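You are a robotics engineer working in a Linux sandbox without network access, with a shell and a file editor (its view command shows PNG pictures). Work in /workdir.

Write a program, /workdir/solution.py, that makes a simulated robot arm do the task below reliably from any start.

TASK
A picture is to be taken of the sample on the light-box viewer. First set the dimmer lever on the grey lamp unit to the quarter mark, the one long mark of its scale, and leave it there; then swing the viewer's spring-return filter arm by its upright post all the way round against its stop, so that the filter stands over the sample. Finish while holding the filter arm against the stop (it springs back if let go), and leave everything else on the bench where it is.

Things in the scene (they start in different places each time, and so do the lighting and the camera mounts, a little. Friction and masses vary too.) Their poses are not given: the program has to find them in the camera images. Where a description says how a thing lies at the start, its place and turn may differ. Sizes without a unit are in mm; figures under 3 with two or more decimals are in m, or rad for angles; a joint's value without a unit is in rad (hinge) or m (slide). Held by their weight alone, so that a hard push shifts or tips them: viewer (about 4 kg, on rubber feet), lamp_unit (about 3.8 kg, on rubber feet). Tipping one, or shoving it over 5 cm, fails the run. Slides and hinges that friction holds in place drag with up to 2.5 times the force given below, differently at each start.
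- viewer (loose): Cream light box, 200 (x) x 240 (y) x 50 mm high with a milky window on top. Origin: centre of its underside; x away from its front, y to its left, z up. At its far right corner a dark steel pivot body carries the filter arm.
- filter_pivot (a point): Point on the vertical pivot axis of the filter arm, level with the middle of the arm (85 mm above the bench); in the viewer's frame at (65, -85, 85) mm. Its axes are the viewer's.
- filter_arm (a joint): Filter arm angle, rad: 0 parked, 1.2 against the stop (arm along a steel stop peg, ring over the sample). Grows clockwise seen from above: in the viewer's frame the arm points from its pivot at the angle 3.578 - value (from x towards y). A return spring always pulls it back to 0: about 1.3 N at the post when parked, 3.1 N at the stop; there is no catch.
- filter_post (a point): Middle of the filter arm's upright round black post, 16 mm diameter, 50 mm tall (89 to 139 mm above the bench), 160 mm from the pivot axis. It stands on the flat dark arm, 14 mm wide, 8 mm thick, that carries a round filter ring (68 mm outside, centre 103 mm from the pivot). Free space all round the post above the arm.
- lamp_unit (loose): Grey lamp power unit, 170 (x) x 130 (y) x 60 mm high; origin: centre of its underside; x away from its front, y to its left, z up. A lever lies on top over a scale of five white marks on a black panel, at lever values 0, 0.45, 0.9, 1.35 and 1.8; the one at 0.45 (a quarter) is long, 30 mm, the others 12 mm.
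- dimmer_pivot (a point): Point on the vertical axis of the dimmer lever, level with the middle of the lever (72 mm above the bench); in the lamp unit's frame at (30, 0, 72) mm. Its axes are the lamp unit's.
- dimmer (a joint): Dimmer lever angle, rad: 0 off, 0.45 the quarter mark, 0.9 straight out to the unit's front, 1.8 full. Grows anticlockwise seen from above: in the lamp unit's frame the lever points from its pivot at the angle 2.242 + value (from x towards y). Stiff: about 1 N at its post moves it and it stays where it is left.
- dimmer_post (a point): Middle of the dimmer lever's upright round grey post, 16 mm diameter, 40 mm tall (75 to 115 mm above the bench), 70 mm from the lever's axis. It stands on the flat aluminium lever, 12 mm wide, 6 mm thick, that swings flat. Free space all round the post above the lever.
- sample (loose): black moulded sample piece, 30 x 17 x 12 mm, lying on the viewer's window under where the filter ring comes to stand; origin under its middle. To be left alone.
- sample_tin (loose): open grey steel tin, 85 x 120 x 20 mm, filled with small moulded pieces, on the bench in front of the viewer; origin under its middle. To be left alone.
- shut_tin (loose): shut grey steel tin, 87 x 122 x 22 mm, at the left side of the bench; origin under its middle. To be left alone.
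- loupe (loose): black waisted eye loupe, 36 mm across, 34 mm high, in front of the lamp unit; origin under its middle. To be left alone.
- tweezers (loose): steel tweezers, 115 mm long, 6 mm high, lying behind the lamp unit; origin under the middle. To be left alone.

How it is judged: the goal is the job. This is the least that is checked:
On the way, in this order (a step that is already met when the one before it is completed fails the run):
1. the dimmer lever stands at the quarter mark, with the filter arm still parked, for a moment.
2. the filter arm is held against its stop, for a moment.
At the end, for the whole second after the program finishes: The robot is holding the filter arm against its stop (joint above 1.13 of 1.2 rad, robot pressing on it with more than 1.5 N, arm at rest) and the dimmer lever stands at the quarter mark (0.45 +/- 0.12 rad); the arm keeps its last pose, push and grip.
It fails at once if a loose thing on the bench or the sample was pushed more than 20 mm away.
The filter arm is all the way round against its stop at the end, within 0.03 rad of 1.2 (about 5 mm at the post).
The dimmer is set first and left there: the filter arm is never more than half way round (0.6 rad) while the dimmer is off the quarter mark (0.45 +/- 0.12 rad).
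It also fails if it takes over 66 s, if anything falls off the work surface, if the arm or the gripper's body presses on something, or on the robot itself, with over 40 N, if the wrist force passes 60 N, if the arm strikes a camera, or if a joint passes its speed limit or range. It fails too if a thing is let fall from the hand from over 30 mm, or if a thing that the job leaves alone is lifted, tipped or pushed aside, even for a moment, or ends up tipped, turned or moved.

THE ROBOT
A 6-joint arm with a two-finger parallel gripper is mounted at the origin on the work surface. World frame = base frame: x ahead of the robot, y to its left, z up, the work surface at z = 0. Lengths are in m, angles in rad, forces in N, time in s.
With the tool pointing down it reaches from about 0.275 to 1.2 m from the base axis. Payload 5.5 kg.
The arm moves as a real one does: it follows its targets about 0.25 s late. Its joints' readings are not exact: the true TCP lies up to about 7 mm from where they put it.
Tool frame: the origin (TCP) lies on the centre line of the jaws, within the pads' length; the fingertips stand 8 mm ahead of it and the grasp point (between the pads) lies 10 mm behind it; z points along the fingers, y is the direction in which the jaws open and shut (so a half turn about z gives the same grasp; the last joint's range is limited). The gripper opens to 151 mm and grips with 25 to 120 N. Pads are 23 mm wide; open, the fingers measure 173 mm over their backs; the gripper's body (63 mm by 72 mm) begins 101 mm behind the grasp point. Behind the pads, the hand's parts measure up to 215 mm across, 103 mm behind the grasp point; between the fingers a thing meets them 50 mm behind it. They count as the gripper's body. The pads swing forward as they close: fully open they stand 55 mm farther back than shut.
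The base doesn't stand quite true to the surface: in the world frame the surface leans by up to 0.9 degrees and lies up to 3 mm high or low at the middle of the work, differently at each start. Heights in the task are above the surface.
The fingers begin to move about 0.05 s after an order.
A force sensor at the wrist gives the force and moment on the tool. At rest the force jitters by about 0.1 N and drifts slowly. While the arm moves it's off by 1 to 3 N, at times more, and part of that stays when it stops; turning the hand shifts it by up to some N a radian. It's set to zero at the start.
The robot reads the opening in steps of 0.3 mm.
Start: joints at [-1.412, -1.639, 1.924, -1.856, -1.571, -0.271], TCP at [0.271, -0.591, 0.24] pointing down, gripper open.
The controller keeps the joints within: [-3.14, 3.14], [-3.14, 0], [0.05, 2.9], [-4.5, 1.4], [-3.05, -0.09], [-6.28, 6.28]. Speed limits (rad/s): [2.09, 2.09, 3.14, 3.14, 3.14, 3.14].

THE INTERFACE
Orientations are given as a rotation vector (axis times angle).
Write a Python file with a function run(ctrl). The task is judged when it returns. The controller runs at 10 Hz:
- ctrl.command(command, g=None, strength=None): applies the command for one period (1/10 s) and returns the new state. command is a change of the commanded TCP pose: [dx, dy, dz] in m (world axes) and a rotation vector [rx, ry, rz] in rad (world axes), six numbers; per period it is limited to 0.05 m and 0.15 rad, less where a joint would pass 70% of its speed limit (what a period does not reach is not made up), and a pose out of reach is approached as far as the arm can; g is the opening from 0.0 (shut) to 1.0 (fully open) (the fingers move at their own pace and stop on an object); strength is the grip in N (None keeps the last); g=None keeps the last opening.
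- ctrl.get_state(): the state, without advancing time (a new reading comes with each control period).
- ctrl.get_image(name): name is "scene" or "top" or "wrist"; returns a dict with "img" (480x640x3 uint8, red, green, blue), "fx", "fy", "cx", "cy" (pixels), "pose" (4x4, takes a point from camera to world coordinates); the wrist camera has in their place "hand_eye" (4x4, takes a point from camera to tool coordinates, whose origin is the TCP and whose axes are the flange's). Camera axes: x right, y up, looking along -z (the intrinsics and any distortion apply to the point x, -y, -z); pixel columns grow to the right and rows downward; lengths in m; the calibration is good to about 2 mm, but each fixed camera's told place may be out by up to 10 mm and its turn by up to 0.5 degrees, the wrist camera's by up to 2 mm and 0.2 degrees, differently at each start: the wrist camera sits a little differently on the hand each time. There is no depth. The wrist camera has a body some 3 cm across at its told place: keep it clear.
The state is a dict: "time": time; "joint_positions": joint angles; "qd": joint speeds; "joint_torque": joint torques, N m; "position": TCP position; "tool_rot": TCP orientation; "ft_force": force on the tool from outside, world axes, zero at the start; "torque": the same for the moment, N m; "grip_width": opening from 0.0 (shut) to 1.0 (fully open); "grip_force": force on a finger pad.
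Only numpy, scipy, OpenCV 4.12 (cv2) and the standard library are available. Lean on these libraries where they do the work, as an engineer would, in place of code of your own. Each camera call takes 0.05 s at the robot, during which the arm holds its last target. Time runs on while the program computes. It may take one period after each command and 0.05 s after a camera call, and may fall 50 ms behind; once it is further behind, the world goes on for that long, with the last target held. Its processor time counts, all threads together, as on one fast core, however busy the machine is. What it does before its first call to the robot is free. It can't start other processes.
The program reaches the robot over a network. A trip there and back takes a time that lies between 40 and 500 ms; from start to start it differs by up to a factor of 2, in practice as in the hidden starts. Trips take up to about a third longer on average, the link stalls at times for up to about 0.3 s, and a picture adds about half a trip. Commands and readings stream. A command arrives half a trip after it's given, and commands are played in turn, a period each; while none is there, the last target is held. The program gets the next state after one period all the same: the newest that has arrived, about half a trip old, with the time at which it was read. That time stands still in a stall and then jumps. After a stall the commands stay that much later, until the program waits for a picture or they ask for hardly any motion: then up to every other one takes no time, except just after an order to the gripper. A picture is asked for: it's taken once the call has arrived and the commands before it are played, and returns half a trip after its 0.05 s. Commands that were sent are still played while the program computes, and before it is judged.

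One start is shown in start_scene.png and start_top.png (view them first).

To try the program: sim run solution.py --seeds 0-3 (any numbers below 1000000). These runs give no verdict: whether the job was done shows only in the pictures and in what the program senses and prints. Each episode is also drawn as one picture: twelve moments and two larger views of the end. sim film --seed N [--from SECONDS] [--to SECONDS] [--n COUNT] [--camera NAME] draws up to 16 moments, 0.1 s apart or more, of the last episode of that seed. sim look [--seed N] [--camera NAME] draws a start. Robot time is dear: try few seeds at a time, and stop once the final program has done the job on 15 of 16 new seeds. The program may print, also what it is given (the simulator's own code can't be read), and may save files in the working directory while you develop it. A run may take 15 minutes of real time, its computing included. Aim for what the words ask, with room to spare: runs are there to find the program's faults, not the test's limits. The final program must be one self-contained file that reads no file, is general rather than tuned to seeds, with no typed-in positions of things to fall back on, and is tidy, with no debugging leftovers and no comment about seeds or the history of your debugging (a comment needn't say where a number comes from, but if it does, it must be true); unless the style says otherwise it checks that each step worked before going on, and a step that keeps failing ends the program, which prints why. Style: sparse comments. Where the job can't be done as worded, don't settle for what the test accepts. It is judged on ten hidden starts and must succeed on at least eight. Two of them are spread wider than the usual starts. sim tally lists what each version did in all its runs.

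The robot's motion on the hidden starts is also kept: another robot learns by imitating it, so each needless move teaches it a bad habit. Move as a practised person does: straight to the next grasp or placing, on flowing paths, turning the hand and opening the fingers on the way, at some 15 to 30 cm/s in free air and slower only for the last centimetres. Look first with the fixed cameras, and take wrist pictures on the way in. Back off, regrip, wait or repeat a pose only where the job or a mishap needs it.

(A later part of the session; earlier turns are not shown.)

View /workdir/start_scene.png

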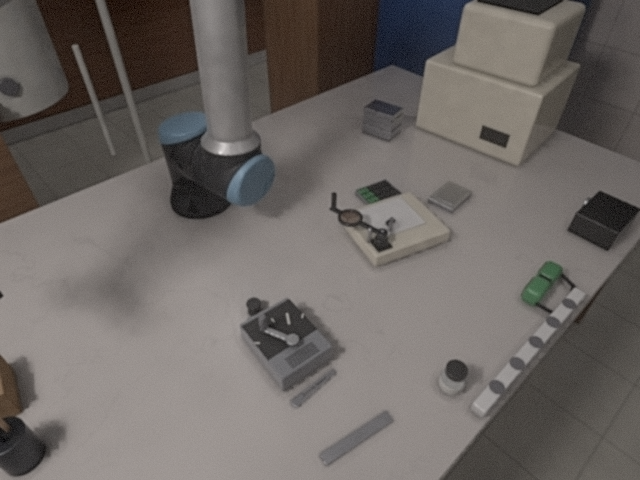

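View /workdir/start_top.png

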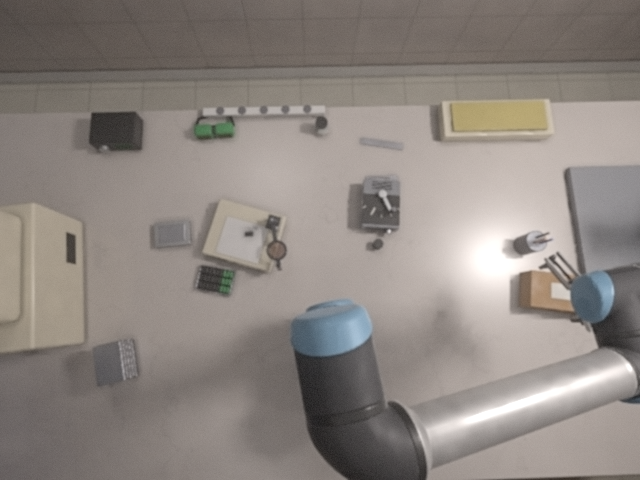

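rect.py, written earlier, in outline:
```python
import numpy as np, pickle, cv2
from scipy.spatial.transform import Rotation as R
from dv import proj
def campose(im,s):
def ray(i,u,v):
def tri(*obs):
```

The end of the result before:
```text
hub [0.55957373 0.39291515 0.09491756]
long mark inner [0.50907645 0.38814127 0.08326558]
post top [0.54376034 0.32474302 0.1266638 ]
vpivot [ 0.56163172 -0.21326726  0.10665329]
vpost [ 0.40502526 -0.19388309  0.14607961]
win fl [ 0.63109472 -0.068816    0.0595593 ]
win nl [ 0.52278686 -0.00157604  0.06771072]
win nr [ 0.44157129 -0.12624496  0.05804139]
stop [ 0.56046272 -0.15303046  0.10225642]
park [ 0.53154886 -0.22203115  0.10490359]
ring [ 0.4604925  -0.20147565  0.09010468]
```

```bash
cd /workdir; python3 - <<'E'
from rect import *
def hit(i,u,v,z):
    c,d=ray(i,u,v);return c+d*(z-c[2])/d[2]
for z in (.06,.07,.08):
    a,b,c=hit(7,175,132,z),hit(7,469,64,z),hit(7,495,277,z)
    print(z,np.linalg.norm(a-b),np.linalg.norm(c-b), hit(6,294,138,z+.018),hit(7,396,204,z+.018),hit(10,311,76,z+.018))
    a,b,c=hit(6,179,39,z),hit(6,403,35,z),hit(6,401,302,z)
    print(z,np.linalg.norm(a-b),np.linalg.norm(c-b))
y=.50
p=(.561-.03*np.cos(y),.393-.03*np.sin(y),y)
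A=np.hstack([rect(7,p,.072,.11,.00025),rect(6,p,.072,.11,.00025)])
cv2.imwrite('a.png',A[...,::-1])
y=-.555
p=(.5616-(.065*np.cos(y)+.085*np.sin(y)),-.2133-(.065*np.sin(y)-.085*np.cos(y)),y)
A=np.hstack([rect(0,p,.056,.18,.0004),rect(0,p,.095,.18,.0004)])
cv2.imwrite('b.png',A[...,::-1])
E
```

View /workdir/a.png

View /workdir/b.png

```text
0.06 0.1728171594199151 0.1326869808400643 [0.55744421 0.39224569 0.078     ] [0.56287666 0.3889807  0.078     ] [0.55937895 0.39442345 0.078     ]
0.06 0.13180207769692073 0.17314629080830815
0.07 0.1671780097937867 0.12835730813332655 [0.55892053 0.39236226 0.088     ] [0.56071497 0.39103632 0.088     ] [0.55949184 0.39408012 0.088     ]
0.07 0.1277643367321368 0.16784197479513624
0.08 0.16153886016765825 0.12402763542658879 [0.56039685 0.39247882 0.098     ] [0.55855327 0.39309194 0.098     ] [0.55960473 0.39373679 0.098     ]
0.08 0.1237265957673529 0.16253765878196452
```

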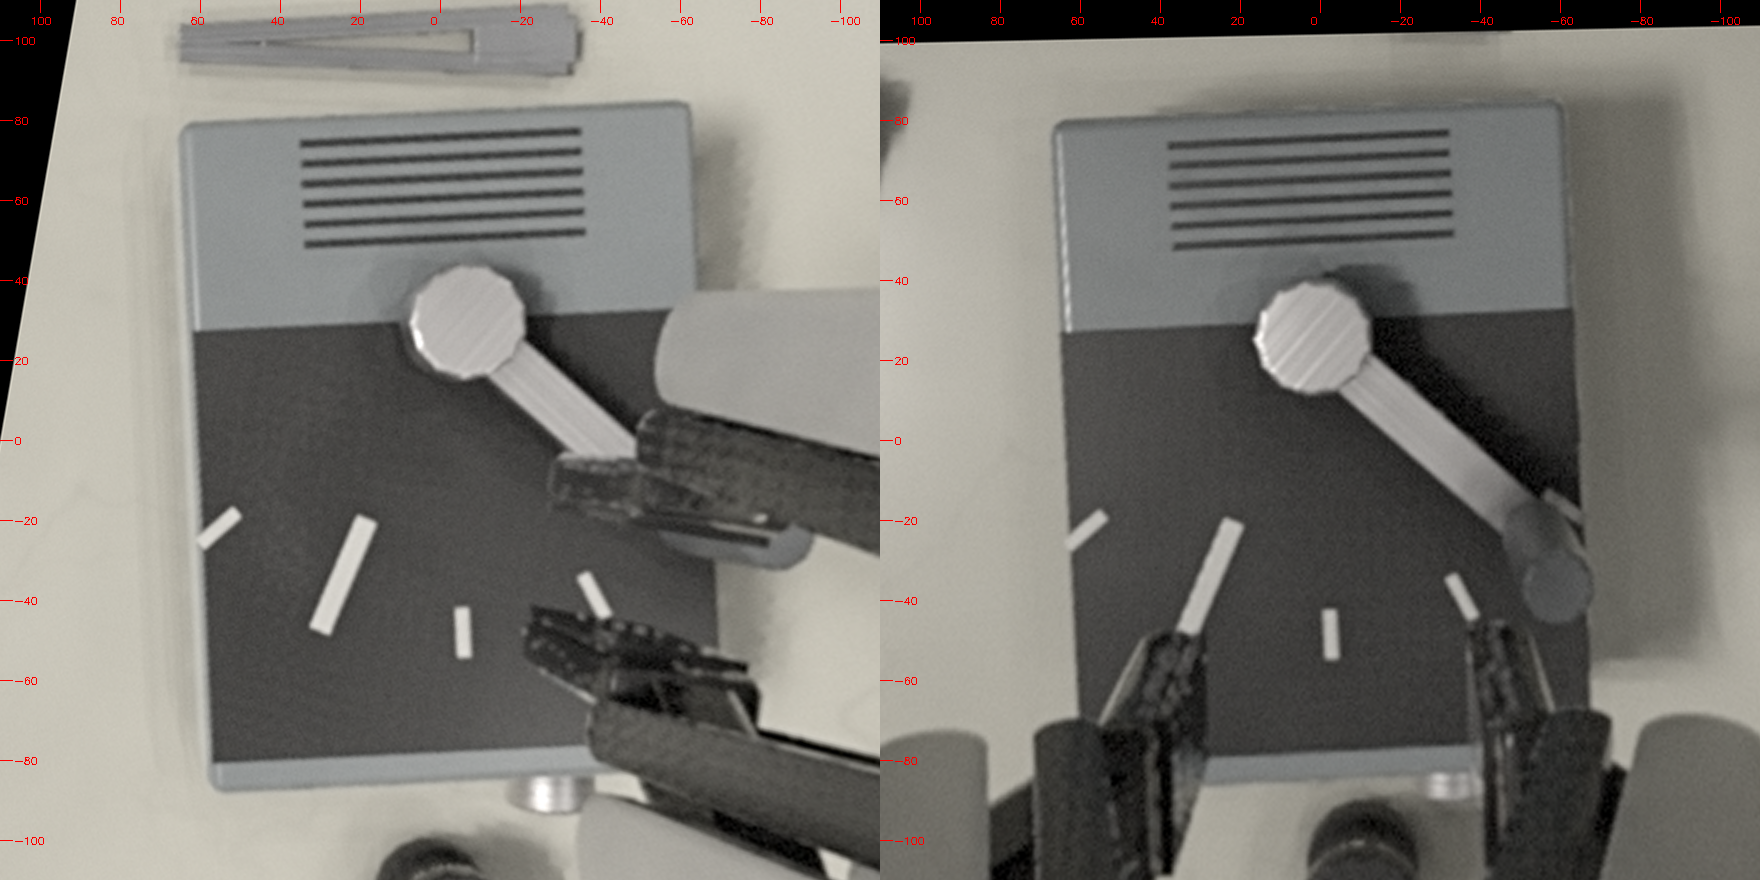

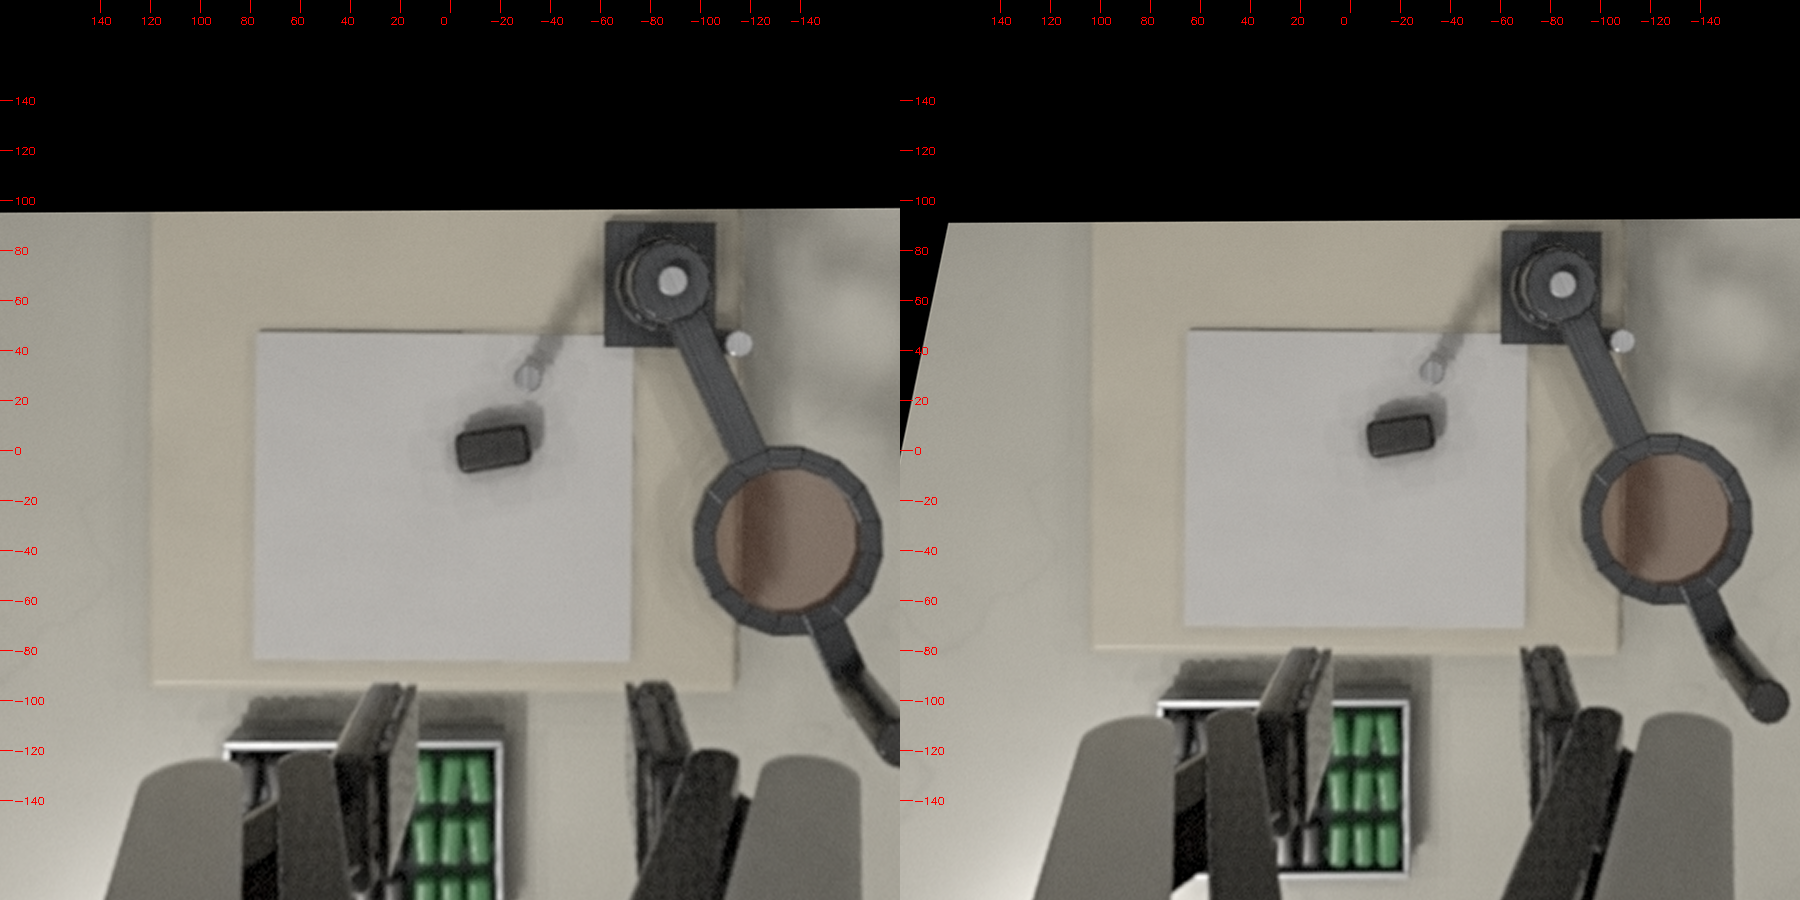

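```bash
cd /workdir; cat > calib.py <<'E'
from rect import *
from scipy.optimize import least_squares
def seg(a,b,z,n,ch=0,mv=0):
    a,b=np.array(a,float),np.array(b,float);t=(b-a)/np.linalg.norm(b-a);u=(np.arange(n)+.5)/n
    return np.c_[a+u[:,None]*(b-a),np.full(n,z),np.tile([-t[1],t[0]],(n,1)),np.full(n,ch),np.full(n,mv)]
def box(x0,x1,y0,y1,z,nx,ny,bright,ch=0,mv=0,ang=0):
    c=[(x0,y0),(x1,y0),(x1,y1),(x0,y1)]
    E=np.vstack([seg(c[i],c[(i+1)%4],z,n,ch,mv) for i,n in enumerate((nx,ny,nx,ny)) if n])
    if not bright:E[:,3:5]*=-1
    M=np.array([[np.cos(ang),np.sin(ang)],[-np.sin(ang),np.cos(ang)]]);E[:,:2]=E[:,:2]@M;E[:,3:5]=E[:,3:5]@M
    return E
def disc(x,y,r,z,n,bright,mv=0):
    a=(np.arange(n)+.5)*2*np.pi/n;d=np.c_[np.cos(a),np.sin(a)]
    return np.c_[[x,y]+r*d,np.full(n,z),d*(-1 if bright else 1),np.zeros(n),np.full(n,mv)]
L0=dict(v0=20,vs=5,vw=1,vl=35,pb=2,pf=-108,pw=63,m0=72,m1=84,mw=1.75,lw=2.75,hr=14,hz=80,lev=6,bx=55)
def lamp(p):
    E=[box(p['v0']+k*p['vs']-p['vw'],p['v0']+k*p['vs']+p['vw'],-p['vl'],p['vl'],60.5,1,8,0) for k in range(6)]
    E+=[box(p['pf'],p['pb'],-p['pw'],p['pw'],60.5,16,20,0)]
    E+=[box(p['m0'],p['m1'],-p['mw'],p['mw'],61,3,1,1,ang=2.242+v) for v in (0,.9,1.35)]
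    E+=[box(p['m1']-30,p['m1'],-p['lw'],p['lw'],61,8,2,1,ang=2.692)]
    E+=[disc(0,0,p['hr'],p['hz'],24,1),box(18,55,-p['lev'],p['lev'],75,12,0,1,mv=1),seg((p['bx'],55),(p['bx'],-55),57,16)]
    return np.vstack(E)
V0=dict(wx0=-150,wx1=-20,wy0=10,wy1=160,wz=51,bx=24,by=22,bz=58,cr=5.5,cz=103,ro=34,ri=26,rz=89,aw=7,px=-22,py=-24,pz=97,pr=4.5,sx=-32,sy=52)
def viewer(p):
    E=[box(p['wx0'],p['wx1'],p['wy0'],p['wy1'],p['wz'],24,24,0,ch=1)]
    E+=[box(-p['bx'],p['bx'],-p['by'],p['by'],p['bz'],8,8,0),disc(0,0,p['cr'],p['cz'],12,1),disc(p['px'],p['py'],p['pr'],p['pz'],12,1)]
    E+=[disc(103,0,p['ro'],p['rz'],48,0,1),disc(103,0,p['ri'],p['rz'],32,1,1),box(28,66,-p['aw'],p['aw'],89,12,0,0,mv=1),disc(160,0,8,139,16,0,1)]
    return np.vstack(E)
def place(E,pose,ang):
    a=np.where(E[:,6]>0,ang,0);c,s=np.cos(a),np.sin(a)
    P=np.c_[c*E[:,0]-s*E[:,1],s*E[:,0]+c*E[:,1],E[:,2]]/1000
    t=np.c_[-(s*E[:,3]+c*E[:,4]),c*E[:,3]-s*E[:,4],0*a]
    M=(R.from_rotvec([pose[4],pose[5],0])*R.from_rotvec([0,0,pose[3]])).as_matrix()
    return P@M.T+pose[:3],t@M.T
times=np.array([l[2]['time'] for l in log]+[p[1]['time'] for p in pics]);st=[l[2] for l in log]+[p[1] for p in pics]
o=np.argsort(times);times=times[o];st=[st[i] for i in o]
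from scipy.interpolate import PchipInterpolator as PI
k=np.r_[True,np.diff(times)>0]
pos=PI(times[k],np.array([np.r_[s['position'],np.arctan2(*R.from_rotvec(s['tool_rot']).as_matrix()[1::-1,0])] for s in st])[k])
def cam(i,he,dt):
    im,s,_=pics[i];q=pos(s['time']+dt);T=np.eye(4);T[:3,:3]=(R.from_rotvec([0,0,q[3]])*R.from_rotvec([np.pi,0,0])).as_matrix();T[:3,3]=q[:3]
    H=im['hand_eye'].copy();H[:3,3]+=he[:3];H[:3,:3]=R.from_rotvec(he[3:6]).as_matrix()@H[:3,:3];return T@H
def pr(i,P,he,dt):
    im=pics[i][0];uv=proj(im,P,cam(i,he,dt));c=np.array([im['cx'],im['cy']]);d=uv-c
    return c+d*(1+he[6]+he[7]*(d**2).sum(1,keepdims=True)/im['fx']**2)
mov=[2,3,8,9]
names=list(L0)+list(V0);nom=np.array(list(L0.values())+list(V0.values()),float)
x=np.r_[.5595,.392,.005,.535,0,0,2.242+1.72, .5616,-.2133,.005,-.555,0,0,3.578, np.zeros(8),[-.05]*4,nom]
def model(x,i):
    p=dict(zip(names,x[26:]));E=lamp(p) if i>5 else viewer(p);o=x[:7] if i>5 else x[7:14]
    P,t=place(E,o[:6],o[6]);dt=x[22+mov.index(i)] if i in mov else 0
    uv=pr(i,P,x[14:22],dt);return E,uv,P,t,dt
def match(x,i,reach):
    E,uv,P,t,dt=model(x,i);d=pr(i,P+t*1e-4,x[14:22],dt)-uv;d/=np.linalg.norm(d,axis=1)[:,None];n=np.c_[-d[:,1],d[:,0]]
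    im=pics[i][0]['img'].astype('f');F=[cv2.GaussianBlur(im.mean(2),(0,0),.6),cv2.GaussianBlur(4*(im[...,0]-im[...,2]),(0,0),1.2)]
    s=np.arange(-reach-1,reach+1.01,.5);g=(uv[:,None]+s[None,:,None]*n[:,None]).astype('f')
    pf=np.where(E[:,5:6]>0,*[cv2.remap(f,g[...,0],g[...,1],cv2.INTER_CUBIC) for f in F[::-1]])
    D=pf[:,2:]-pf[:,:-2];j=D[:,1:-1].argmax(1)+1;r=np.arange(len(j));a,b,c=D[r,j-1],D[r,j],D[r,j+1]
    ok=(b>5)&(b>=a)&(b>=c)&(uv[:,0]>5)&(uv[:,0]<634)&(uv[:,1]>5)&(uv[:,1]<474)&~((uv[:,1]>248)&(uv[:,0]>100)&(uv[:,0]<465)&(abs(uv[:,0]-304)>(45 if i!=7 else -1)))
    off=s[j+1]+.25*(a-c)/np.minimum(a-2*b+c,-1e-6)
    return uv+off[:,None]*n,n,ok
for it,reach in enumerate((10,7,5,4,3,2.5,2,2)):
    M=[match(x,i,reach) for i in range(11)]
    def res(x):
        r=[((model(x,i)[1]-m[0])*m[1]).sum(1)[m[2]] for i,m in enumerate(M)]
        return np.r_[np.concatenate(r),(x[26:]-nom)*(3 if it<2 else .05),x[14:17]/.01,x[17:20]/.01,x[20:22]*(300 if it<2 else 10),(x[13]-3.578)*1000]
    x=least_squares(res,x,loss='cauchy',f_scale=max(reach/6,.4),x_scale='jac',max_nfev=25).x
    print(reach,np.median(abs(res(x))))
np.set_printoptions(suppress=True,precision=4)
print(x[:7],x[7:14],x[14:22],x[22:26],sep='\n');print({k:round(float(v),1) for k,v in zip(names,x[26:])})
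O=[]
for i in (0,4,5,6,7,10):
    im=cv2.resize(pics[i][0]['img'],None,fx=1.25,fy=1.25);E,uv,*_=model(x,i)
    for p,ok in zip(uv,M[i][2]):cv2.circle(im,tuple(((p+.5)*1.25-.5).round().astype(int).tolist()),1,(0,255,0) if ok else (255,0,0),-1)
    O.append(im)
cv2.imwrite('a.png',np.vstack([np.hstack(O[i:i+2]) for i in (0,2,4)])[...,::-1])
E
time python3 calib.py
```

View /workdir/a.png

```text
10 0.29042327302174
7 0.19871963807042317
5 0.19104005637611216
4 0.19740847035092474
3 0.18684370459584887
2.5 0.1804082648279511
2 0.17257729516807105
2 0.1751596556179445
[ 0.5618  0.3931  0.0119  0.548   0.008  -0.0093  3.9461]
[ 0.5645 -0.2152  0.0058 -0.5622  0.0022 -0.0059  3.5779]
[ 0.0016 -0.0001  0.     -0.004   0.0007 -0.0022 -0.0014  0.0016]
[-0.0948 -0.0831 -0.0883 -0.085 ]
{'v0': 22.1, 'vs': 5.0, 'vw': 0.9, 'vl': 35.1, 'pb': 2.0, 'pf': -106.5, 'pw': 64.2, 'm0': 70.3, 'm1': 82.8, 'mw': 1.8, 'lw': 2.8, 'hr': 13.2, 'hz': 76.8, 'lev': 6.1, 'bx': 23.1, 'wx0': -151.2, 'wx1': -19.7, 'wy0': 9.9, 'wy1': 161.3, 'wz': 49.9, 'by': 22.3, 'bz': 50.5, 'cr': 5.0, 'cz': 97.6, 'ro': 34.3, 'ri': 25.9, 'rz': 89.9, 'aw': 7.0, 'px': -22.0, 'py': -23.8, 'pz': 95.9, 'pr': 4.4, 'sx': -32.0, 'sy': 52.0}

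real	1m5.879s
user	1m34.126s
sys	0m0.119s
```

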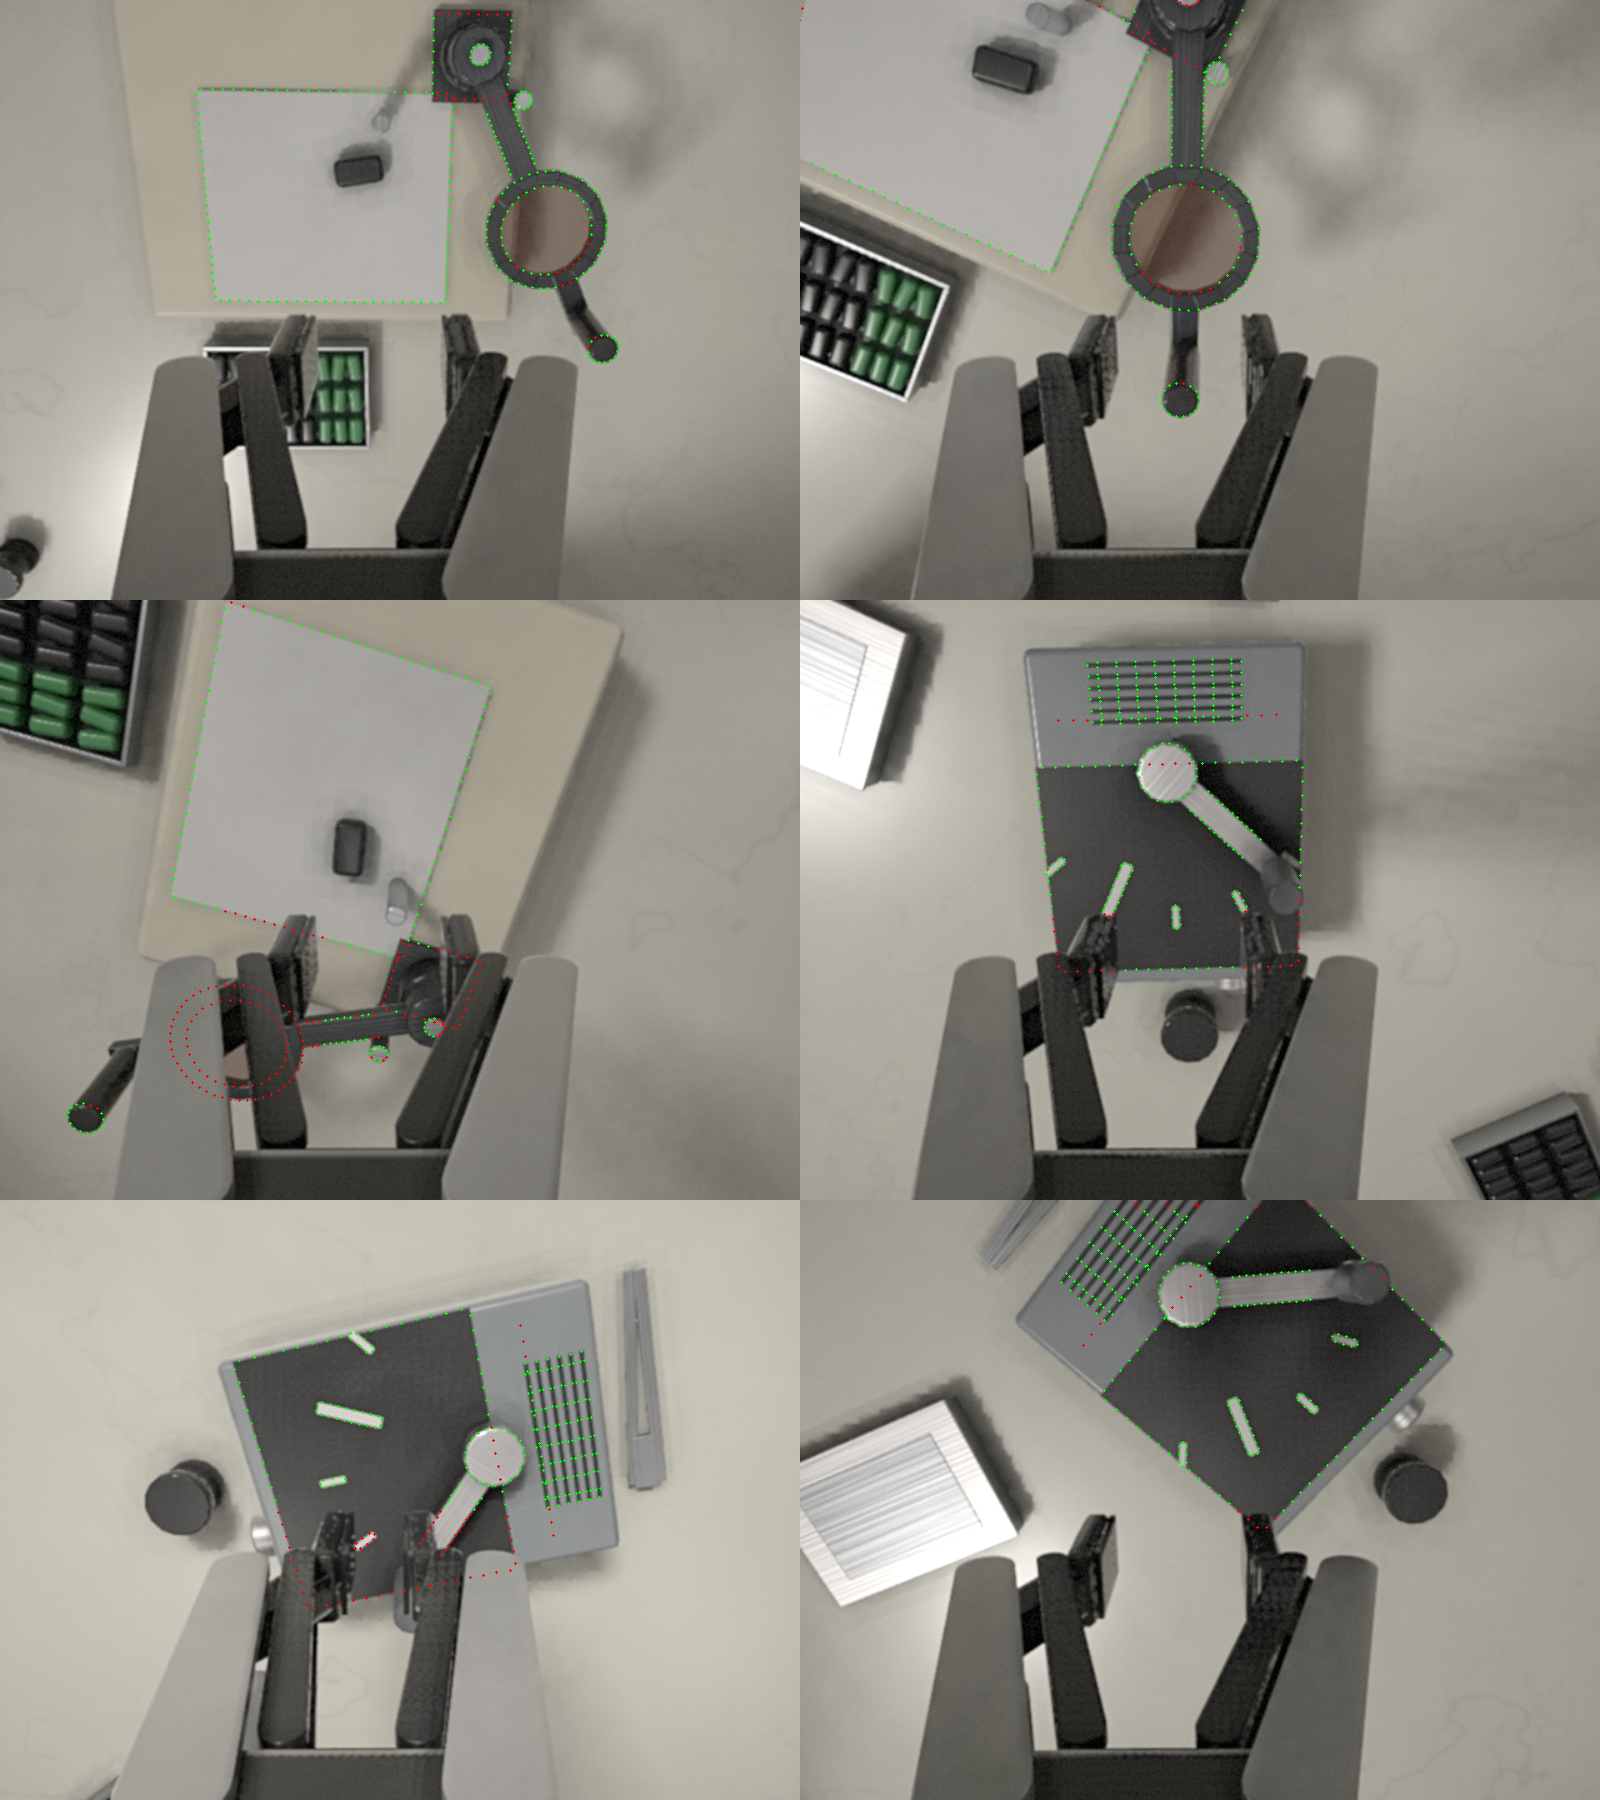

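```bash
cd /workdir; cat > solution.py <<'E'
"""Set the dimmer lever to its quarter mark, then hold the filter arm against its stop.

Each post is taken loosely between the pads and the hand turns with the lever, so the
post can slide along the pads and the units get no sideways load.

A hand pose is (x, y, z, yaw), pointing down. A unit's pose is (x, y, z, yaw, value):
its pivot axis, the height of the bench under it, its turn and its lever's value.
"""
from dataclasses import dataclass

import cv2
import numpy as np
from scipy import fft
from scipy.optimize import least_squares
from scipy.spatial.transform import Rotation

cv2.setNumThreads(1)

PERIOD = 0.1
STROKE = 0.151
WIDE, FORK, POST = 0.048, 0.021, 0.016
FREE_SPEED, NEAR_SPEED, SWING_SPEED, LAST_SPEED = 0.28, 0.12, 0.15, 0.04
ACCEL = 0.6
TURN_ARM = 0.2  # a radian of turn takes as long as this much travel
TRAVEL_Z = 0.225
FORCE_LIMIT = 25.0
QUARTER, STOP = 0.45, 1.2
TRIES = 3
GREY, YELLOW = 0, 1
GRIPPER_OUTLINE = np.array([(205, 245), (400, 245), (475, 280), (475, 480), (70, 480), (110, 280)])


class Failure(Exception):
    pass


# Edge models, in mm about the pivot. Points and normals are complex numbers x + iy;
# a normal points to the side where its channel is higher.

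EDGE = np.dtype([("xy", complex), ("z", float), ("normal", complex), ("channel", int), ("moves", bool)])


def edges(xy, z, normal, channel=GREY, moves=False):
    e = np.zeros(len(xy), EDGE)
    e["xy"], e["z"], e["normal"], e["channel"], e["moves"] = xy / 1000, z / 1000, normal, channel, moves
    return e


def line(a, b, z, gap=5, **kind):
    """An edge that is higher on its left."""
    n = max(1, round(abs(b - a) / gap))
    return edges(a + (b - a) * (np.arange(n) + 0.5) / n, z, 1j * (b - a) / abs(b - a), **kind)


def box(x0, x1, y0, y1, z, bright, turn=0.0, ends=True, **kind):
    c = np.array([x0 + 1j * y0, x1 + 1j * y0, x1 + 1j * y1, x0 + 1j * y1]) * np.exp(1j * turn)
    e = np.concatenate([line(c[i - 1], c[i], z, **kind) for i in (range(4) if ends else (1, 3))])
    e["normal"] *= 1 if bright else -1
    return e


def disc(centre, radius, z, bright, gap=4, **kind):
    n = round(2 * np.pi * radius / gap)
    out = np.exp(2j * np.pi * np.arange(n) / n)
    return edges(centre + radius * out, z, -out if bright else out, **kind)


@dataclass
class Unit:
    name: str
    radius: float
    zero: float
    sense: int
    post_top: float
    outline: np.ndarray
    detail: np.ndarray

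    def place(self, e, pose):
        """Points (n, 3) and normals of the edges e in the world."""
        turn = np.exp(1j * (pose[3] + e["moves"] * (self.zero + self.sense * pose[4])))
        xy = e["xy"] * turn
        return np.column_stack([xy.real, xy.imag, e["z"]]) + pose[:3], e["normal"] * turn

    def hand(self, pose, value):
        """Hand pose at the post for a lever value, with the camera towards the pivot."""
        a = pose[3] + self.zero + self.sense * value
        return np.array([pose[0] + self.radius * np.cos(a), pose[1] + self.radius * np.sin(a),
                         pose[2] + self.post_top - 0.016, a - np.pi])

    def value_at(self, pose, hand):
        """Lever value that points at the hand."""
        d = complex(*(hand[:2] - pose[:2])) * np.exp(-1j * (pose[3] + self.zero))
        return self.sense * np.angle(d)


MARKS = [box(70.5, 82.8, -1.8, 1.8, 60.5, True, 2.242 + v, gap=4) for v in (0, 0.9, 1.35)]
MARKS.append(box(52.8, 82.8, -2.8, 2.8, 60.5, True, 2.242 + QUARTER, gap=3))
PANEL_BACK = [line(2 + 63j, 2 + 16j, 60.5, gap=3), line(2 - 16j, 2 - 63j, 60.5, gap=3)]
HUB = disc(0, 13.2, 76.8, True, gap=2.5)
LAMP = Unit(
    "lamp unit", 0.070, 2.242, 1, 0.115,
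    outline=np.concatenate([box(-115, 55, -65, 65, 60.5, False), HUB, *PANEL_BACK, *MARKS]),
    detail=np.concatenate([
        box(-106.5, 0, -64.2, 64.2, 60.5, False, ends=False), line(-106.5 - 60j, -106.5 + 60j, 60.5),
        HUB, *PANEL_BACK, *MARKS,
        *[box(x - 0.9, x + 0.9, -35.1, 35.1, 60.5, False, gap=14) for x in np.arange(22.1, 48, 5)],
        box(17, 55, -6.1, 6.1, 75, True, ends=False, gap=1.5, moves=True)]))

WINDOW = box(-151.2, -19.7, 9.9, 161.3, 50, False, channel=YELLOW)
PLATE = box(-25, 25, -22.3, 22.3, 50, False, gap=4)
FILTER = [disc(103, 34.2, 89.5, False, gap=3, moves=True), disc(103, 26, 89.5, True, moves=True),
          box(28, 66, -7, 7, 89.5, False, ends=False, gap=2.5, moves=True)]
VIEWER = Unit(
    "viewer", 0.160, 3.578, -1, 0.139,
    outline=np.concatenate([box(-163, 33, -33, 203, 50, True, gap=10, channel=YELLOW), WINDOW, PLATE, *FILTER]),
    detail=np.concatenate([WINDOW, PLATE, *FILTER, disc(0, 5, 97.6, True, gap=2.5),
                           disc(-22 - 23.8j, 4.4, 96, True, gap=2.5)]))


class View:
    def __init__(self, shot, pose, blur=0.7, hidden=None):
        k = np.array([[shot["fx"], 0, -shot["cx"]], [0, -shot["fy"], -shot["cy"]], [0, 0, -1]])
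        self.matrix = k @ np.linalg.inv(pose)[:3]
        r, g, b = cv2.split(cv2.GaussianBlur(shot["img"].astype(np.float32), (0, 0), blur) + 8)
        self.linear = (r + g + b) / 3
        self.channels = cv2.log(self.linear), cv2.GaussianBlur(2.5 * cv2.log(r / b), (0, 0), 1.0)
        self.clear = np.zeros(r.shape, np.uint8)
        self.clear[4:-4, 4:-4] = 1
        if hidden is not None:
            cv2.fillPoly(self.clear, [hidden], 0)

    def project(self, points):
        p = points @ self.matrix[:, :3].T + self.matrix[:, 3]
        return (p[..., 0] + 1j * p[..., 1]) / p[..., 2]

    def slopes(self, channel, z, corner, cell, shape):
        """Saturated image gradient on a level grid (rows along x, columns along y)."""
        warp = self.matrix @ np.array([[0, cell, corner[0]], [cell, 0, corner[1]], [0, 0, z], [0, 0, 1]])
        flags = cv2.WARP_INVERSE_MAP | cv2.INTER_LINEAR
        flat = cv2.warpPerspective(self.channels[channel], warp, shape[::-1], None, flags, cv2.BORDER_REPLICATE)
        clear = cv2.warpPerspective(self.clear, warp, shape[::-1], None, flags)
        g = cv2.Sobel(flat, -1, 0, 1, scale=0.125) + 1j * cv2.Sobel(flat, -1, 1, 0, scale=0.125)
        return clear * g / (abs(g) + 0.06)


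def sample(image, uv):
    uv = np.atleast_2d(uv)
    return cv2.remap(image, uv.real.astype(np.float32), uv.imag.astype(np.float32), cv2.INTER_CUBIC)


def search(unit, views, guess, reach, cell, turns):
    """Correlate the unit's outline with each view, within reach (x, y) of the guess.

    Returns the score and the pose in each view, at the place that the views agree on best.
    """
    e = unit.outline
    span = np.ceil(np.array(reach) / cell).astype(int)
    shape = tuple(fft.next_fast_len(2 * (s + int(0.75 * abs(e["xy"]).max() / cell))) for s in span)
    points = unit.place(e, guess)[0]
    corner = (points.min(0) + points.max(0))[:2] / 2 - np.array(shape) * cell / 2
    layers = sorted(set(zip(e["channel"], e["z"])))
    spectra = [[fft.fft2(v.slopes(c, z + guess[2], corner, cell, shape)) for c, z in layers] for v in views]
    shifts = np.ix_(*[np.arange(-s, s + 1) for s in span])
    slack = round(0.024 / cell)
    best = (-np.inf,)
    for turn in turns:
        points, normals = unit.place(e, guess + [0, 0, 0, turn, 0])
        cells = np.round((points[:, :2] - corner) / cell).astype(int) % shape
        stamps = np.zeros((len(layers), *shape), np.complex64)
        for stamp, (c, z) in zip(stamps, layers):
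            part = (e["channel"] == c) & (e["z"] == z)
            np.add.at(stamp, tuple(cells[part].T), normals[part] / len(e))
        stamps = fft.fft2(stamps, overwrite_x=True).conj()
        maps = [fft.ifft2(sum(a * b for a, b in zip(s, stamps))).real[shifts] for s in spectra]
        joint = maps[0] + sum(cv2.dilate(m, np.ones((2 * slack + 1,) * 2)) for m in maps[1:])
        if joint.max() > best[0]:
            best = joint.max(), np.unravel_index(joint.argmax(), joint.shape), turn, maps
    score, peak, turn, maps = best
    near = (abs(np.indices(maps[0].shape).T - peak).max(-1) <= slack).T
    peaks = [np.unravel_index(np.where(near, m, -1).argmax(), m.shape) for m in maps]
    return score / len(views), [guess + [*(p - span) * cell, 0, turn, 0] for p in peaks]


def dimmer_value(views, poses):
    """The lever value at which a bright bar stands out best from the panel."""
    values = np.arange(-0.1, 1.91, 0.02)
    bar = np.arange(0.019, 0.052, 0.002) + 1j * np.array([[-0.011], [-0.002], [0.002], [0.011]])
    contrast = 0
    for view, pose in zip(views, poses):
        xy = np.exp(1j * (pose[3] + LAMP.zero + values))[:, None] * bar.ravel()
        uv = view.project(np.stack([xy.real, xy.imag, np.full(xy.shape, 0.075)], -1) + pose[:3])
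        contrast += sample(view.channels[GREY], uv).reshape(-1, *bar.shape).mean(2) @ [-1, 1, 1, -1]
    return values[contrast.argmax()]


def refine(unit, view, pose):
    """Fit the detailed edges to a close view. Returns the pose and the shares of fixed and moving edges found."""
    e = unit.detail
    for reach in (7, 3.5, 2):
        points, normals = unit.place(e, pose)
        uv = view.project(points)
        along = view.project(points + 1e-4 * np.column_stack([-normals.imag, normals.real, 0 * e["z"]])) - uv
        across = 1j * along / abs(along)
        steps = np.arange(-reach - 1, reach + 1.1, 0.5)
        probes = uv[:, None] + across[:, None] * steps
        profile = np.where(e["channel"][:, None] == GREY, sample(view.linear, probes),
                           150 * sample(view.channels[YELLOW], probes))
        slope = profile[:, 2:] - profile[:, :-2]
        peak = (slope * np.exp(-0.5 * (steps[1:-1] / reach) ** 2))[:, 1:-1].argmax(1) + 1
        a, b, c = (slope[np.arange(len(e)), peak + k] for k in (-1, 0, 1))
        shift = steps[peak + 1] + np.clip(0.25 * (a - c) / np.minimum(a - 2 * b + c, -1e-6), -0.5, 0.5)
        seen = sample(view.clear, uv)[0] > 0
        use = seen & (b > 4)
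        if use.sum() < 40:
            return pose, 0.0, 0.0
        used, found, normal = e[use], (uv + shift * across)[use], across[use].conj()

        def misfit(p):
            return ((view.project(unit.place(used, p)[0]) - found) * normal).real

        pose = least_squares(misfit, pose, loss="cauchy", f_scale=reach / 5, x_scale=[1, 1, 3, 10, 10],
                             ftol=1e-4, max_nfev=12).x
    good = np.zeros(len(e), bool)
    good[use] = abs(misfit(pose)) < 1
    return pose, *(good[part].sum() / max(30, (seen & part).sum()) for part in (~e["moves"], e["moves"]))


def survey(ctrl):
    """Rough poses of the lamp unit and the viewer from the fixed cameras."""
    for _ in range(TRIES):
        views = [View(shot, shot["pose"]) for shot in map(ctrl.get_image, ("top", "scene"))]
        middle, reach, turns = np.array([0.62, 0, 0, 0, 0]), (0.3, 0.6), np.arange(-1.4, 1.41, 0.1)
        lamp_score, lamp = search(LAMP, views, middle, reach, 0.005, turns)
        viewer_score, viewer = search(VIEWER, views, middle, reach, 0.005, turns)
        if min(lamp_score, viewer_score) > 0.15:
            lamp[0][4] = dimmer_value(views, lamp)
            return lamp[0], viewer[0]
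    raise Failure("the fixed cameras do not show both the lamp unit and the viewer")


def measure(unit, view, guess):
    """The unit's pose from a wrist view, or None if the model does not fit."""
    _, (pose,) = search(unit, [view], guess, (0.045, 0.045), 0.0025, np.arange(-0.12, 0.121, 0.04))
    if unit is LAMP:
        pose[4] = dimmer_value([view], [pose])
    pose, fixed, moving = refine(unit, view, pose)
    return pose if min(fixed, moving) > 0.45 else None
E
cat > t1.py <<'E'
import pickle,time,glob,numpy as np,cv2
import solution as S
from rect import pics,campose
np.set_printoptions(suppress=True,precision=4)
for f in sorted(glob.glob('data/s[0-9]*.pkl')):
    d=pickle.load(open(f,'rb'));t=time.process_time()
    views=[S.View(d[n],d[n]['pose']) for n in ('top','scene')]
    for u in (S.LAMP,S.VIEWER):
        sc,p=S.search(u,views,np.array([.62,0,0,0,0]),(.3,.6),.005,np.arange(-1.4,1.41,.1))
        print(f,u.name,round(sc,3),*p,[round(S.dimmer_value([v],[q]),2) for v,q in zip(views,p)] if u is S.LAMP else '')
    print(time.process_time()-t)
rng=np.random.default_rng(0)
for i in (0,1,4,6,7,10):
  for k in range(3):
    im,s,_=pics[i];u=S.LAMP if i>5 else S.VIEWER
    g=np.array([.5618,.3931,0,.548,0] if i>5 else [.5645,-.2152,0,-.5622,0])+rng.uniform(-1,1,5)*[.03,.03,.008,.1,0]
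    t=time.process_time();v=S.View(im,campose(im,s),hidden=S.GRIPPER_OUTLINE);t0=time.process_time()
    sc,(p,)=S.search(u,[v],g,(.045,.045),.0025,np.arange(-.12,.121,.04));t1=time.process_time()
    if i>5:p[4]=S.dimmer_value([v],[p])
    r=S.refine(u,v,p);print(i,round(sc,2),p,r[0],np.round(r[1:],2),np.round([t0-t,t1-t0,time.process_time()-t1],3))
E
OMP_NUM_THREADS=1 OPENBLAS_NUM_THREADS=1 python3 t1.py
```

```text
data/s0.pkl lamp unit 0.374 [0.565 0.395 0.    0.6   0.   ] [0.54 0.42 0.   0.6  0.  ] [np.float64(1.56), np.float64(1.88)]
data/s0.pkl viewer 0.413 [ 0.565 -0.21   0.    -0.5    0.   ] [ 0.555 -0.205  0.    -0.5    0.   ] 
0.11830363700000002
data/s1.pkl lamp unit 0.472 [ 0.595 -0.295  0.    -0.2    0.   ] [ 0.595 -0.285  0.    -0.2    0.   ] [np.float64(0.96), np.float64(1.08)]
data/s1.pkl viewer 0.437 [0.545 0.255 0.    0.2   0.   ] [0.555 0.255 0.    0.2   0.   ] 
0.09907018499999992
data/s2.pkl lamp unit 0.421 [ 0.535  0.32   0.    -0.2    0.   ] [ 0.52  0.33  0.   -0.2   0.  ] [np.float64(1.56), np.float64(1.66)]
data/s2.pkl viewer 0.433 [ 0.58  -0.375  0.    -0.7    0.   ] [ 0.575 -0.37   0.    -0.7    0.   ] 
0.09622690099999998
data/s3.pkl lamp unit 0.479 [ 0.62 -0.17  0.   -0.5   0.  ] [ 0.635 -0.185  0.    -0.5    0.   ] [np.float64(1.02), np.float64(1.02)]
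data/s3.pkl viewer 0.373 [ 0.705  0.06   0.    -0.1    0.   ] [ 0.725  0.04   0.    -0.1    0.   ] 
0.09680423099999991
0 0.42 [ 0.5602 -0.214  -0.0073 -0.5789  0.    ] [ 0.5632 -0.2127  0.006  -0.5639 -0.0018] [0.96 0.73] [0.003 0.008 0.007]
0 0.51 [ 0.5643 -0.2113  0.0037 -0.5535  0.    ] [ 0.5632 -0.2127  0.0061 -0.5638 -0.0017] [0.96 0.73] [0.002 0.008 0.006]
0 0.52 [ 0.5635 -0.2125  0.0057 -0.5755  0.    ] [ 0.5632 -0.2127  0.006  -0.5637 -0.0016] [0.96 0.73] [0.003 0.008 0.006]
1 0.43 [ 0.5625 -0.2134  0.0007 -0.5623  0.    ] [ 0.5632 -0.213   0.0063 -0.5634 -0.0024] [0.94 0.71] [0.004 0.008 0.006]
1 0.42 [ 0.5637 -0.2127  0.0027 -0.5728  0.    ] [ 0.5632 -0.213   0.0064 -0.5634 -0.0022] [0.93 0.69] [0.004 0.008 0.006]
1 0.44 [ 0.565  -0.2129  0.0077 -0.5651  0.    ] [ 0.5632 -0.213   0.0063 -0.5634 -0.0023] [0.94 0.68] [0.004 0.008 0.006]
4 0.36 [ 0.5608 -0.2119 -0.0058 -0.5579  0.    ] [ 0.5624 -0.2139  0.006  -0.565  -0.0059] [0.9  0.78] [0.004 0.008 0.006]
4 0.39 [ 0.5631 -0.2135  0.0062 -0.5554  0.    ] [ 0.5624 -0.2139  0.006  -0.5648 -0.0058] [0.89 0.78] [0.003 0.007 0.005]
4 0.39 [ 0.5613 -0.2134  0.0015 -0.5546  0.    ] [ 0.5623 -0.2139  0.006  -0.565  -0.006 ] [0.89 0.77] [0.003 0.008 0.005]
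6 0.41 [0.5577 0.3942 0.002  0.5448 1.64  ] [0.5589 0.3929 0.0117 0.5462 1.7049] [0.95 1.  ] [0.004 0.003 0.007]
6 0.45 [0.559  0.3925 0.006  0.5397 1.62  ] [0.5589 0.3929 0.0117 0.5462 1.7048] [0.95 1.  ] [0.004 0.003 0.007]
6 0.45 [0.5583 0.3951 0.0047 0.5741 1.62  ] [0.5589 0.3929 0.0117 0.5462 1.7051] [0.96 1.  ] [0.003 0.003 0.007]
7 0.44 [ 0.5636  0.3875 -0.0065  0.5641  1.64  ] [0.5608 0.3903 0.0113 0.5463 1.6877] [0.96 0.5 ] [0.004 0.003 0.008]
7 0.52 [0.5621 0.3901 0.0071 0.561  1.6   ] [0.5608 0.3903 0.0113 0.5464 1.6879] [0.96 0.5 ] [0.004 0.003 0.008]
7 0.46 [ 0.5645  0.3887 -0.001   0.5589  1.6   ] [0.5608 0.3903 0.0113 0.5464 1.6878] [0.97 0.5 ] [0.004 0.003 0.007]
10 0.61 [0.5598 0.3953 0.0079 0.5578 1.62  ] [0.5598 0.3945 0.011  0.5464 1.7   ] [0.94 1.  ] [0.004 0.003 0.007]
10 0.55 [0.5598 0.3954 0.0005 0.5652 1.62  ] [0.5598 0.3945 0.011  0.5464 1.6999] [0.94 1.  ] [0.004 0.003 0.007]
10 0.59 [0.5584 0.3958 0.0069 0.551  1.66  ] [0.5598 0.3945 0.011  0.5464 1.6998] [0.94 1.  ] [0.004 0.003 0.007]
```

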